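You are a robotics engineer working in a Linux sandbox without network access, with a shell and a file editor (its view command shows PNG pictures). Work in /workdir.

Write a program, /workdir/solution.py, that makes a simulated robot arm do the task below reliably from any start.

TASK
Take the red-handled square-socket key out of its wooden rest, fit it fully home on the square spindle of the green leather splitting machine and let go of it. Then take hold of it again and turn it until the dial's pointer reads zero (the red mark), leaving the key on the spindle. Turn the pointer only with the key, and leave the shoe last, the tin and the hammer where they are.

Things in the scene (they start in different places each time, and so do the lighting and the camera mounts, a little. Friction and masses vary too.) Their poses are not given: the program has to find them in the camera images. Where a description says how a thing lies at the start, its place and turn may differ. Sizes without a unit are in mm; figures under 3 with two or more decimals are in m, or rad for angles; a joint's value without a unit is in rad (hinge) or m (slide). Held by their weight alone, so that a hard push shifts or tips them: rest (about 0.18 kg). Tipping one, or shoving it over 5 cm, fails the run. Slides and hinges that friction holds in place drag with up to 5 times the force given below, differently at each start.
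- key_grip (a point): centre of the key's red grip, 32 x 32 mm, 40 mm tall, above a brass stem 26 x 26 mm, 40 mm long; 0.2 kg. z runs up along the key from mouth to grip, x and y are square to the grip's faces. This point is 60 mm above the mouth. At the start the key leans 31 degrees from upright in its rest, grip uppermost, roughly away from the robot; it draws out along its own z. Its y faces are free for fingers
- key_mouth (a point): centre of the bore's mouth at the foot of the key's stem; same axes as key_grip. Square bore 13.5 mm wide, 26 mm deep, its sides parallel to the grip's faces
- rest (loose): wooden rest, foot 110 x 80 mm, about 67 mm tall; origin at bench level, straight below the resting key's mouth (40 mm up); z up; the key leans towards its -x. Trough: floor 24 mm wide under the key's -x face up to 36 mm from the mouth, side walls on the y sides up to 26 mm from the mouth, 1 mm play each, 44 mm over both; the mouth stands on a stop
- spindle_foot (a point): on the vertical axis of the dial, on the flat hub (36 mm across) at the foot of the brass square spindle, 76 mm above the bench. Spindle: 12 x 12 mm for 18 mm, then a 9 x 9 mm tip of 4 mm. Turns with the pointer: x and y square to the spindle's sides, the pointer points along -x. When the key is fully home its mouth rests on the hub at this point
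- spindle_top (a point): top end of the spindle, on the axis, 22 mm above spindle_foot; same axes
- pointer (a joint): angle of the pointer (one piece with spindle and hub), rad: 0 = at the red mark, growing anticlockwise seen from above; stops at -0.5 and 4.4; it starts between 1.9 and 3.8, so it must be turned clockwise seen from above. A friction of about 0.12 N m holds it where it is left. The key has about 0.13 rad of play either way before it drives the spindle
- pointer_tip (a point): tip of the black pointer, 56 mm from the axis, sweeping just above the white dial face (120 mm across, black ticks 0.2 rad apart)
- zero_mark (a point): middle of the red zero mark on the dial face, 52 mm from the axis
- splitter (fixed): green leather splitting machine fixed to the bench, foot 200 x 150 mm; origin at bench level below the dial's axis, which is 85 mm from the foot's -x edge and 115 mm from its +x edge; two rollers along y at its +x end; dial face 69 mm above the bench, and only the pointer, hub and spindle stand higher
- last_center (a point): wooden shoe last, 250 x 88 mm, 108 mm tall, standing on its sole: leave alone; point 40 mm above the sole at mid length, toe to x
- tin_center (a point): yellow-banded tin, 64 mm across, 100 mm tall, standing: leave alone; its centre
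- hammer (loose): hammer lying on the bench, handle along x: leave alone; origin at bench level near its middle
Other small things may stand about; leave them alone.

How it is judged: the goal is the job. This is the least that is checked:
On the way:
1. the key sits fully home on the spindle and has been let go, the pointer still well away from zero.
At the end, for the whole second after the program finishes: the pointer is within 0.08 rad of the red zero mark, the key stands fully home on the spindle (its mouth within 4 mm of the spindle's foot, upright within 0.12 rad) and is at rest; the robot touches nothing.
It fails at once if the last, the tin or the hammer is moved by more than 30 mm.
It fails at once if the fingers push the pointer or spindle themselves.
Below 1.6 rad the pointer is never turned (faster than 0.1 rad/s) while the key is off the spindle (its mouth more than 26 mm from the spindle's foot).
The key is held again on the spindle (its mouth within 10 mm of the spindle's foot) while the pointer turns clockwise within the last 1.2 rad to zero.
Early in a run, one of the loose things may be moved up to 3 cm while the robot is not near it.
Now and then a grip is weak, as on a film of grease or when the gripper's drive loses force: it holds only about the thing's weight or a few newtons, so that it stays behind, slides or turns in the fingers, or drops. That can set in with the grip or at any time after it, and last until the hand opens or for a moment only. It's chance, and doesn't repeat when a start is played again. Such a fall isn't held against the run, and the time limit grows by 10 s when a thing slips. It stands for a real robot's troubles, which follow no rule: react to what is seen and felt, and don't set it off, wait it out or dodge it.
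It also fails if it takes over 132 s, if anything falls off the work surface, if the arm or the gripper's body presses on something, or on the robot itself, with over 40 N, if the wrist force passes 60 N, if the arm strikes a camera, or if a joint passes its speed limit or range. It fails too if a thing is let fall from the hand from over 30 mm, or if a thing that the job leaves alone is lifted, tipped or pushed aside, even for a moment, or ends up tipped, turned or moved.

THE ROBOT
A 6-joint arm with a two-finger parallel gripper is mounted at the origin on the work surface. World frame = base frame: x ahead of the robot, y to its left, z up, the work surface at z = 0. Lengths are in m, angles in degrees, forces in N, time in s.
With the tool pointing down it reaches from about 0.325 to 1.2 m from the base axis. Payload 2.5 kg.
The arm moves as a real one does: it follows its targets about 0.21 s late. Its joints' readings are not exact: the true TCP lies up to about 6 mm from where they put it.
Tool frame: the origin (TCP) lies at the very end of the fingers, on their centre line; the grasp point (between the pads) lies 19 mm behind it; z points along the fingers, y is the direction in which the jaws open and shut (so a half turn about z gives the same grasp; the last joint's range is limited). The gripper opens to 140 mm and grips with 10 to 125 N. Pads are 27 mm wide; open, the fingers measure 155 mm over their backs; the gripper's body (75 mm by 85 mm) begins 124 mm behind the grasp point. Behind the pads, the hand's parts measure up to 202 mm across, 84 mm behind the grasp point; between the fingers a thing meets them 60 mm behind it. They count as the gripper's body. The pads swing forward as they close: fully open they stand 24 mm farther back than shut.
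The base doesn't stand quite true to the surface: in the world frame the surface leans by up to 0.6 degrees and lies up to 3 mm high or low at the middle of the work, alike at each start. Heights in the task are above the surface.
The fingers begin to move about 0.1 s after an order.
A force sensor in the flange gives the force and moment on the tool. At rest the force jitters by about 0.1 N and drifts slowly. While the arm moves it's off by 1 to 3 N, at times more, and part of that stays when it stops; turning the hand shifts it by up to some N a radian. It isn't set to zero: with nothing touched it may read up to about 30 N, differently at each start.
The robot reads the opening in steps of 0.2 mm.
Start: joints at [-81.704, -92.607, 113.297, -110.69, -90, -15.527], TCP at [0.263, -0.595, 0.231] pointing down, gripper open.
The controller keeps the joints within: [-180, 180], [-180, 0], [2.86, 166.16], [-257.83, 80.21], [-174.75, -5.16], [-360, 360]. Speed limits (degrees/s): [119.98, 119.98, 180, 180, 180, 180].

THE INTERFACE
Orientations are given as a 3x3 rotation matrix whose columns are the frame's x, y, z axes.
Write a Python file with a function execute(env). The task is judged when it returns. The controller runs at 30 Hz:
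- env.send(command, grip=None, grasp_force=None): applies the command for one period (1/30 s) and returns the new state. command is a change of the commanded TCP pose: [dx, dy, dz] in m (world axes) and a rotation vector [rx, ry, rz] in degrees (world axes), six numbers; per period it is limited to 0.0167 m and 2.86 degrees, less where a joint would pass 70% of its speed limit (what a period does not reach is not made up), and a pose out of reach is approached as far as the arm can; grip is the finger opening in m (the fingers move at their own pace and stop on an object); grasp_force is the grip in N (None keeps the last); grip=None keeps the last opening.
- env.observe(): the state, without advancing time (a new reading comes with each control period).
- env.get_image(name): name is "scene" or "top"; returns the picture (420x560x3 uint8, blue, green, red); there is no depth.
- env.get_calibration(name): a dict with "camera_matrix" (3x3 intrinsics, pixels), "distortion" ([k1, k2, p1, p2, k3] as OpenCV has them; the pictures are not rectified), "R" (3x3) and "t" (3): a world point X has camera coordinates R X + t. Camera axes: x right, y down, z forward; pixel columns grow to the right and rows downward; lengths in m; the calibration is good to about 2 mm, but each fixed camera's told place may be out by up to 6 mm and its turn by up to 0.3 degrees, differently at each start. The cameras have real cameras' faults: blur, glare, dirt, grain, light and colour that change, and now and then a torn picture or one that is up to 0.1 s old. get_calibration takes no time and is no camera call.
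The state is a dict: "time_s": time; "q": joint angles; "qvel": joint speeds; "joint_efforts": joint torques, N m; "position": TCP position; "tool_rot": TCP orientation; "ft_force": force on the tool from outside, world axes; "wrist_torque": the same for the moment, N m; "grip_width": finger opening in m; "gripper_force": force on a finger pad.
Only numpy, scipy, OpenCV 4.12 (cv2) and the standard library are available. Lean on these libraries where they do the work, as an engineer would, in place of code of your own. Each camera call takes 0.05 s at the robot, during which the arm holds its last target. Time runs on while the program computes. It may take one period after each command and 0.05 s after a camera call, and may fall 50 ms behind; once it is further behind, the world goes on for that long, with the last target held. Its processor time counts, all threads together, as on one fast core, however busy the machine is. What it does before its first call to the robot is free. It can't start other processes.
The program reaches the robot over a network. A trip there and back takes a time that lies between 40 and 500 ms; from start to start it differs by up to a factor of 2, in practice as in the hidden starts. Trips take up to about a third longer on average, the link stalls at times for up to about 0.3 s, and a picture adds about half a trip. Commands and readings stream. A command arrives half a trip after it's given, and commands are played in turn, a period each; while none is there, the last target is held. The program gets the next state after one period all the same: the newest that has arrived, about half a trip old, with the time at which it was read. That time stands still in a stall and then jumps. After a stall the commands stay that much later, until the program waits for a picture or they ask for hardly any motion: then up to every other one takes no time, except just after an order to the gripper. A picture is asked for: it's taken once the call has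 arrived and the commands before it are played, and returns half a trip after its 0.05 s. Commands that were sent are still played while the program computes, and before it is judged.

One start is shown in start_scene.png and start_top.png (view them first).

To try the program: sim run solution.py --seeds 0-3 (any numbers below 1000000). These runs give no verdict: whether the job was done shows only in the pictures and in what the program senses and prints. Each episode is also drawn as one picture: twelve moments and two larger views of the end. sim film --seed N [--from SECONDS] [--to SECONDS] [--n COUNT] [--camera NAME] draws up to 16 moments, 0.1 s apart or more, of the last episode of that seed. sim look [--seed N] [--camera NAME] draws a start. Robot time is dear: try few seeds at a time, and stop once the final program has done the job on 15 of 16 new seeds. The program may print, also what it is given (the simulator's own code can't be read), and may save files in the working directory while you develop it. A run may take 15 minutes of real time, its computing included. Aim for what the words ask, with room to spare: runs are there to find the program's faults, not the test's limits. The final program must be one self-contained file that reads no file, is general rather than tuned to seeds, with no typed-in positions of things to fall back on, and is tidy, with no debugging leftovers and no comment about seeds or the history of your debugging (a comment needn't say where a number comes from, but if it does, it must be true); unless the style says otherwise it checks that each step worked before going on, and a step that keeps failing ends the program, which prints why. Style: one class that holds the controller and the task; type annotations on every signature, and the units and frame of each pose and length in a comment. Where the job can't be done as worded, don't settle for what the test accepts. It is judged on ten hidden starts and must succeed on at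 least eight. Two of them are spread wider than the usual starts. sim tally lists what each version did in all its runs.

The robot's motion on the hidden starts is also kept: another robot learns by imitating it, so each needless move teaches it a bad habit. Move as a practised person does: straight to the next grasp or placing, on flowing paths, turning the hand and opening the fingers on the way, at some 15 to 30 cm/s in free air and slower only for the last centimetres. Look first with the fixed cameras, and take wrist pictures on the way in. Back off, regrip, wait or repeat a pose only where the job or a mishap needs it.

View /workdir/start_scene.png

View /workdir/start_top.png

```bash
cd /workdir; ls -la; sim --help; nproc; python3 -c "import sys,numpy,scipy,cv2;print(sys.version,numpy.__version__,scipy.__version__,cv2.__version__)"; pip list 2>/dev/null
```

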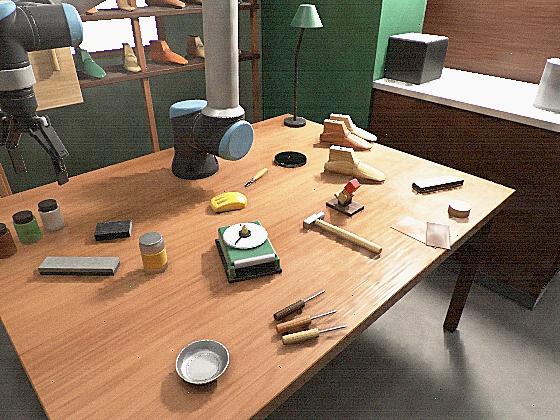

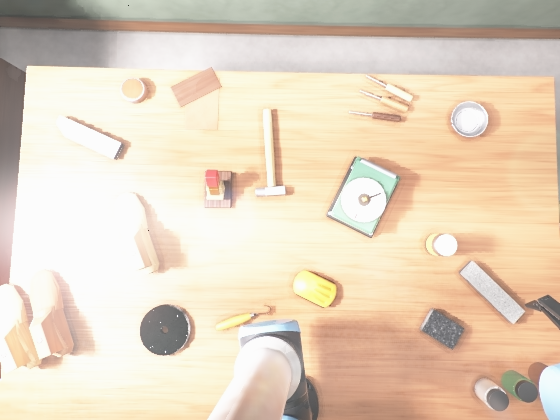

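```text
total 736
drwxr-xr-x  3 agent agent   4096 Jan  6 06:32 .
drwxr-xr-x 23 root  root    4096 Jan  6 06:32 ..
drwxr-xr-x  2 agent agent   4096 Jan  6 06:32 pics
-rw-r--r--  1 agent agent 524073 Jan  1  1970 start_scene.png
-rw-r--r--  1 agent agent 215061 Jan  1  1970 start_top.png
usage: sim [-h] {run,look,film,tally} ...

positional arguments:
  {run,look,film,tally}

options:
  -h, --help            show this help message and exit
4
3.13.15 (main, Aug  5 2026, 12:25:43) [GCC 15.3.0] 2.3.5 1.16.1 4.12.0
```

```bash
cd /workdir; for c in run look film tally; do sim $c --help; done; ls pics; sim tally
```

```bash
cd /workdir; python3 -c "
import cv2,numpy as np
s=cv2.imread('start_scene.png');t=cv2.imread('start_top.png')
a=cv2.resize(s[160:300,200:400],None,fx=6,fy=6,interpolation=cv2.INTER_CUBIC)
b=cv2.resize(t[130:250,195:405],None,fx=6,fy=6,interpolation=cv2.INTER_CUBIC)[:,:1200]
cv2.imwrite('z.png',np.vstack([a,b]))"
```

View /workdir/z.png

```text
usage: sim run [-h] [--seeds SEEDS] [--film] program

positional arguments:
  program

options:
  -h, --help     show this help message and exit
  --seeds SEEDS
  --film
usage: sim look [-h] [--seed SEED] [--camera CAMERA]

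options:
  -h, --help       show this help message and exit
  --seed SEED
  --camera CAMERA
usage: sim film [-h] [--seed SEED] [--from START] [--to STOP] [--n N]
                [--camera CAMERA]

options:
  -h, --help       show this help message and exit
  --seed SEED
  --from START
  --to STOP
  --n N
  --camera CAMERA
usage: sim tally [-h] [program]

positional arguments:
  program

options:
  -h, --help  show this help message and exit
no runs yet
```

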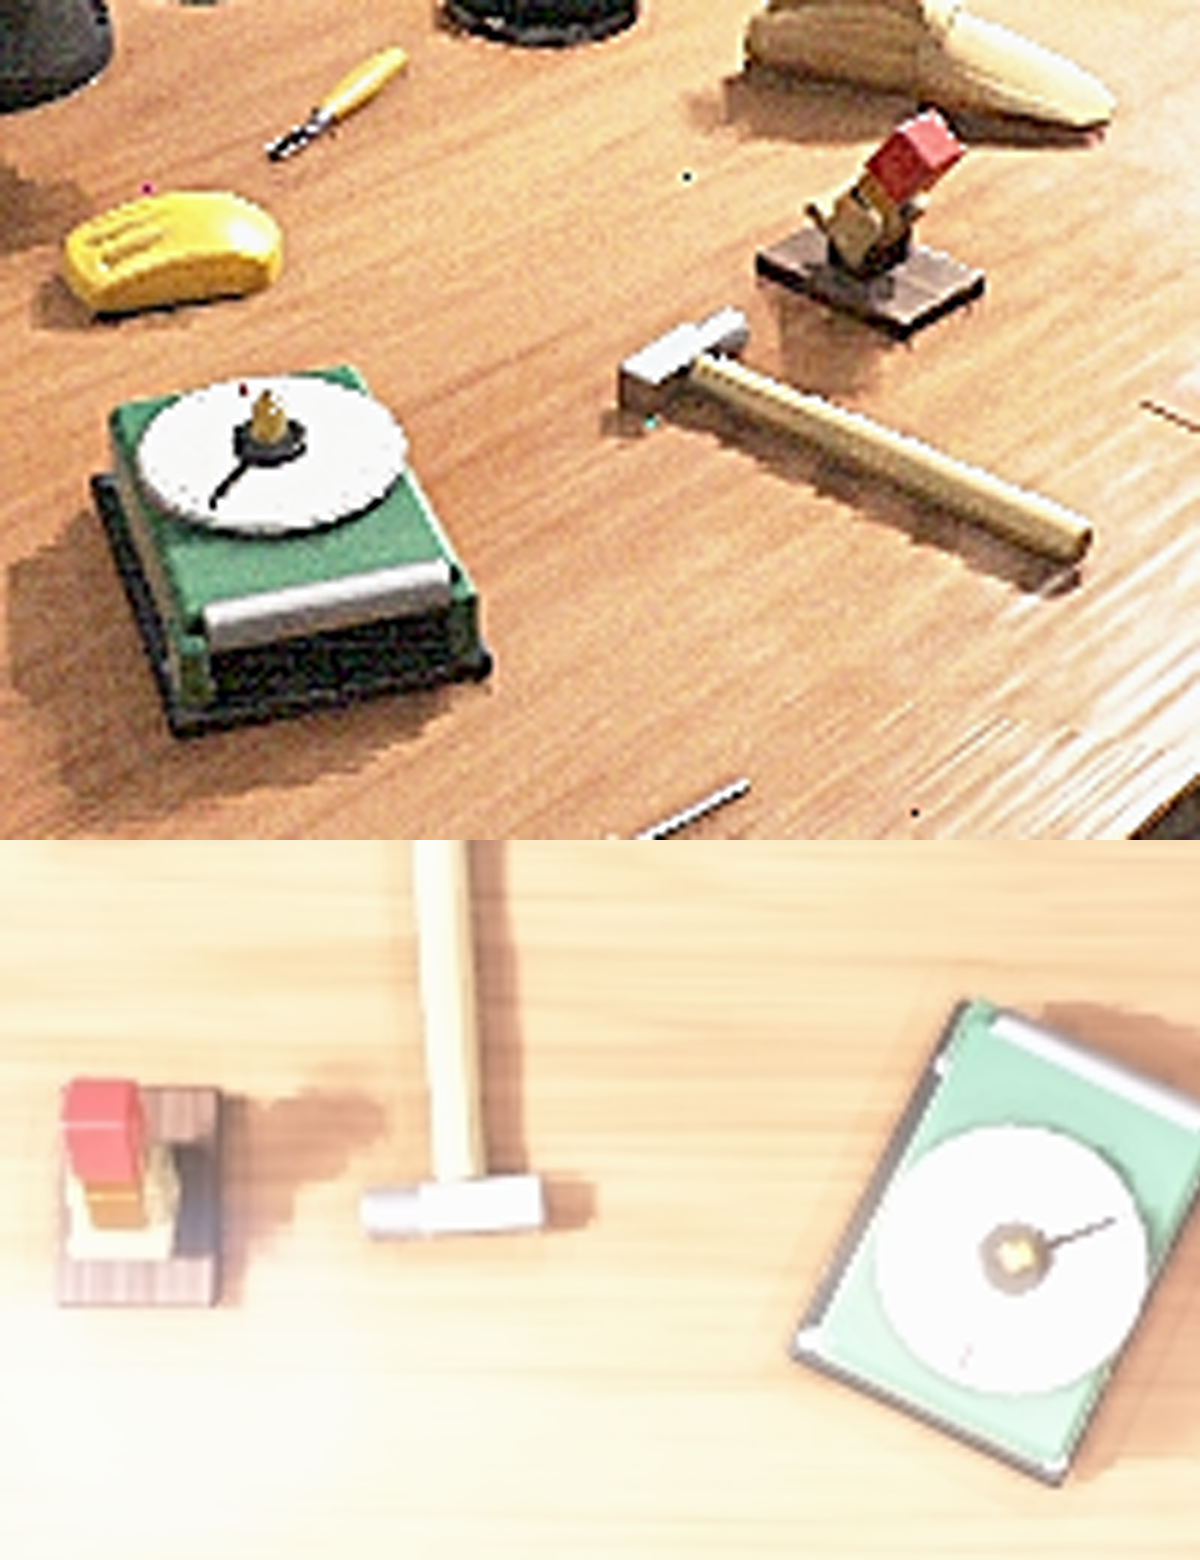

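```bash
cd /workdir; mkdir -p data; time sim look --seed 1; sim look --seed 1 --camera top; ls pics
cat > probe.py <<'E'
import numpy as np, pickle, time, os
def execute(env):
    d={'cal':{n:env.get_calibration(n) for n in('scene','top')},'s':env.observe(),'im':{'scene':[],'top':[]}}
    for i in range(4):
        for n in('scene','top'):
            d['im'][n].append(env.get_image(n)); print(n,env.observe()['time_s'])
    print(d['cal'],d['s'])
    k=len([f for f in os.listdir('/workdir/data') if f.startswith('p')])
    pickle.dump(d,open(f'/workdir/data/p{k}.pkl','wb'))
E
time sim run probe.py --seeds 0; ls data
```

```text
picture: /workdir/pics/look_1.png
picture: /workdir/pics/look_2.png
look_1.png
look_2.png
seed 0: ran (5.77 s)
  peaks (forces smoothed over 0.04 s; joint_speed as a share of its limit): {'wrist_N': 0.05, 'joint_speed': 0.0}
  printed:
    scene 0.375
    top 0.95
    scene 1.4917
    top 2.0
    scene 2.6
    top 3.1417
    scene 3.7333
    top 4.2667
    {'scene': {'camera_matrix': array([[404.2675    ,   0.        , 282.69666667],
           [  0.        , 404.39      , 211.36083333],
           [  0.        ,   0.        ,   1.        ]]), 'distortion': array([ 5.900e-03, -4.444e-02, -1.500e-04, -7.000e-05,  3.001e-02]), 'R': array([[ 0.7052565 ,  0.70895069,  0.00147907],
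           [ 0.37439521, -0.37067106, -0.84995952],
           [-0.60203114,  0.59999324, -0.52684592]]), 't': array([-0.3762508 , -0.16384319,  1.64063233])}, 'top': {'camera_matrix': array([[428.05  ,   0.    , 306.8   ],
           [  0.    , 428.05  , 195.2375],
           [  0.    ,   0.    ,   1.    ]]), 'distortion': array([0.0271, 0.    , 0.    , 0.    , 0.    ]), 'R': array([[-0.00735132, -0.9999669 , -0.00348577],
           [-0.99616991,  0.00762704, -0.08710538],
           [ 0.08712909,  0.00283208, -0.996193  ]]), 't': array([-0.05566224,  0.59628091,  1.19671773])}} {'time_s': 0.0, 'q': array([ -81.70416246,  -92.60736843,  113.2973964 , -110.68957293,
            -90.00026487,  -15.52814986]), 'qvel': array([ 0.09660371, -0.046409  , -0.17355903, -0.08579356, -0.12640183,
           -0.01487887]), 'joint_efforts': array([ 4.43543898e-02, -3.99236131e+01, -4.48595520e+01, -4.31187809e+00,
            9.79040971e-05,  8.21341027e-03]), 'position': array([ 0.2625407 , -0.59462604,  0.23120726]), 'tool_rot': array([[ 4.03928317e-01, -9.14790640e-01, -5.72030745e-06],
           [-9.14790640e-01, -4.03928317e-01,  7.19193274e-06],
           [-8.88970692e-06,  2.32785842e-06, -1.00000000e+00]]), 'ft_force': array([  6.62970966,  12.20620602, -20.41119643]), 'wrist_torque': array([ 0.39509144, -0.03450729,  0.10877943]), 'gripper_force': 0.0, 'grip_width': 0.14012}
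1 run
p0.pkl

real	0m3.039s
user	0m0.026s
sys	0m0.004s

real	0m10.110s
user	0m0.031s
sys	0m0.000s
```

View /workdir/pics/look_1.png

View /workdir/pics/look_2.png

```bash
cd /workdir; ls -la pics; python3 -c "
import cv2,glob
for f in glob.glob('pics/*'):print(f,cv2.imread(f).shape)"; sim tally
```

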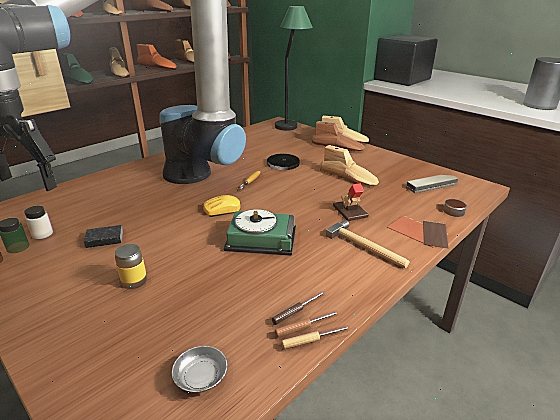

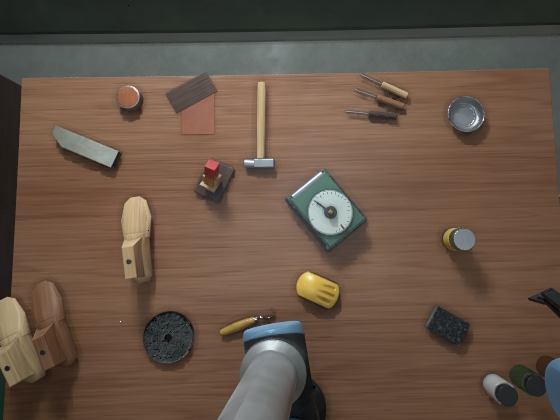

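```text
total 648
drwxr-xr-x 2 agent agent   4096 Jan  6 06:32 .
drwxr-xr-x 4 agent agent   4096 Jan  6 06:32 ..
-rw-r--r-- 1 agent agent 405905 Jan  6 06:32 look_1.png
-rw-r--r-- 1 agent agent 241782 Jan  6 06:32 look_2.png
pics/look_1.png (420, 560, 3)
pics/look_2.png (420, 560, 3)
version 1, probe.py: 1 runs, on seeds 0; peak wrist force 0 N, highest fall 0 mm, largest shift of a thing to be left alone 0 mm
The program as it stands hasn't run.
```

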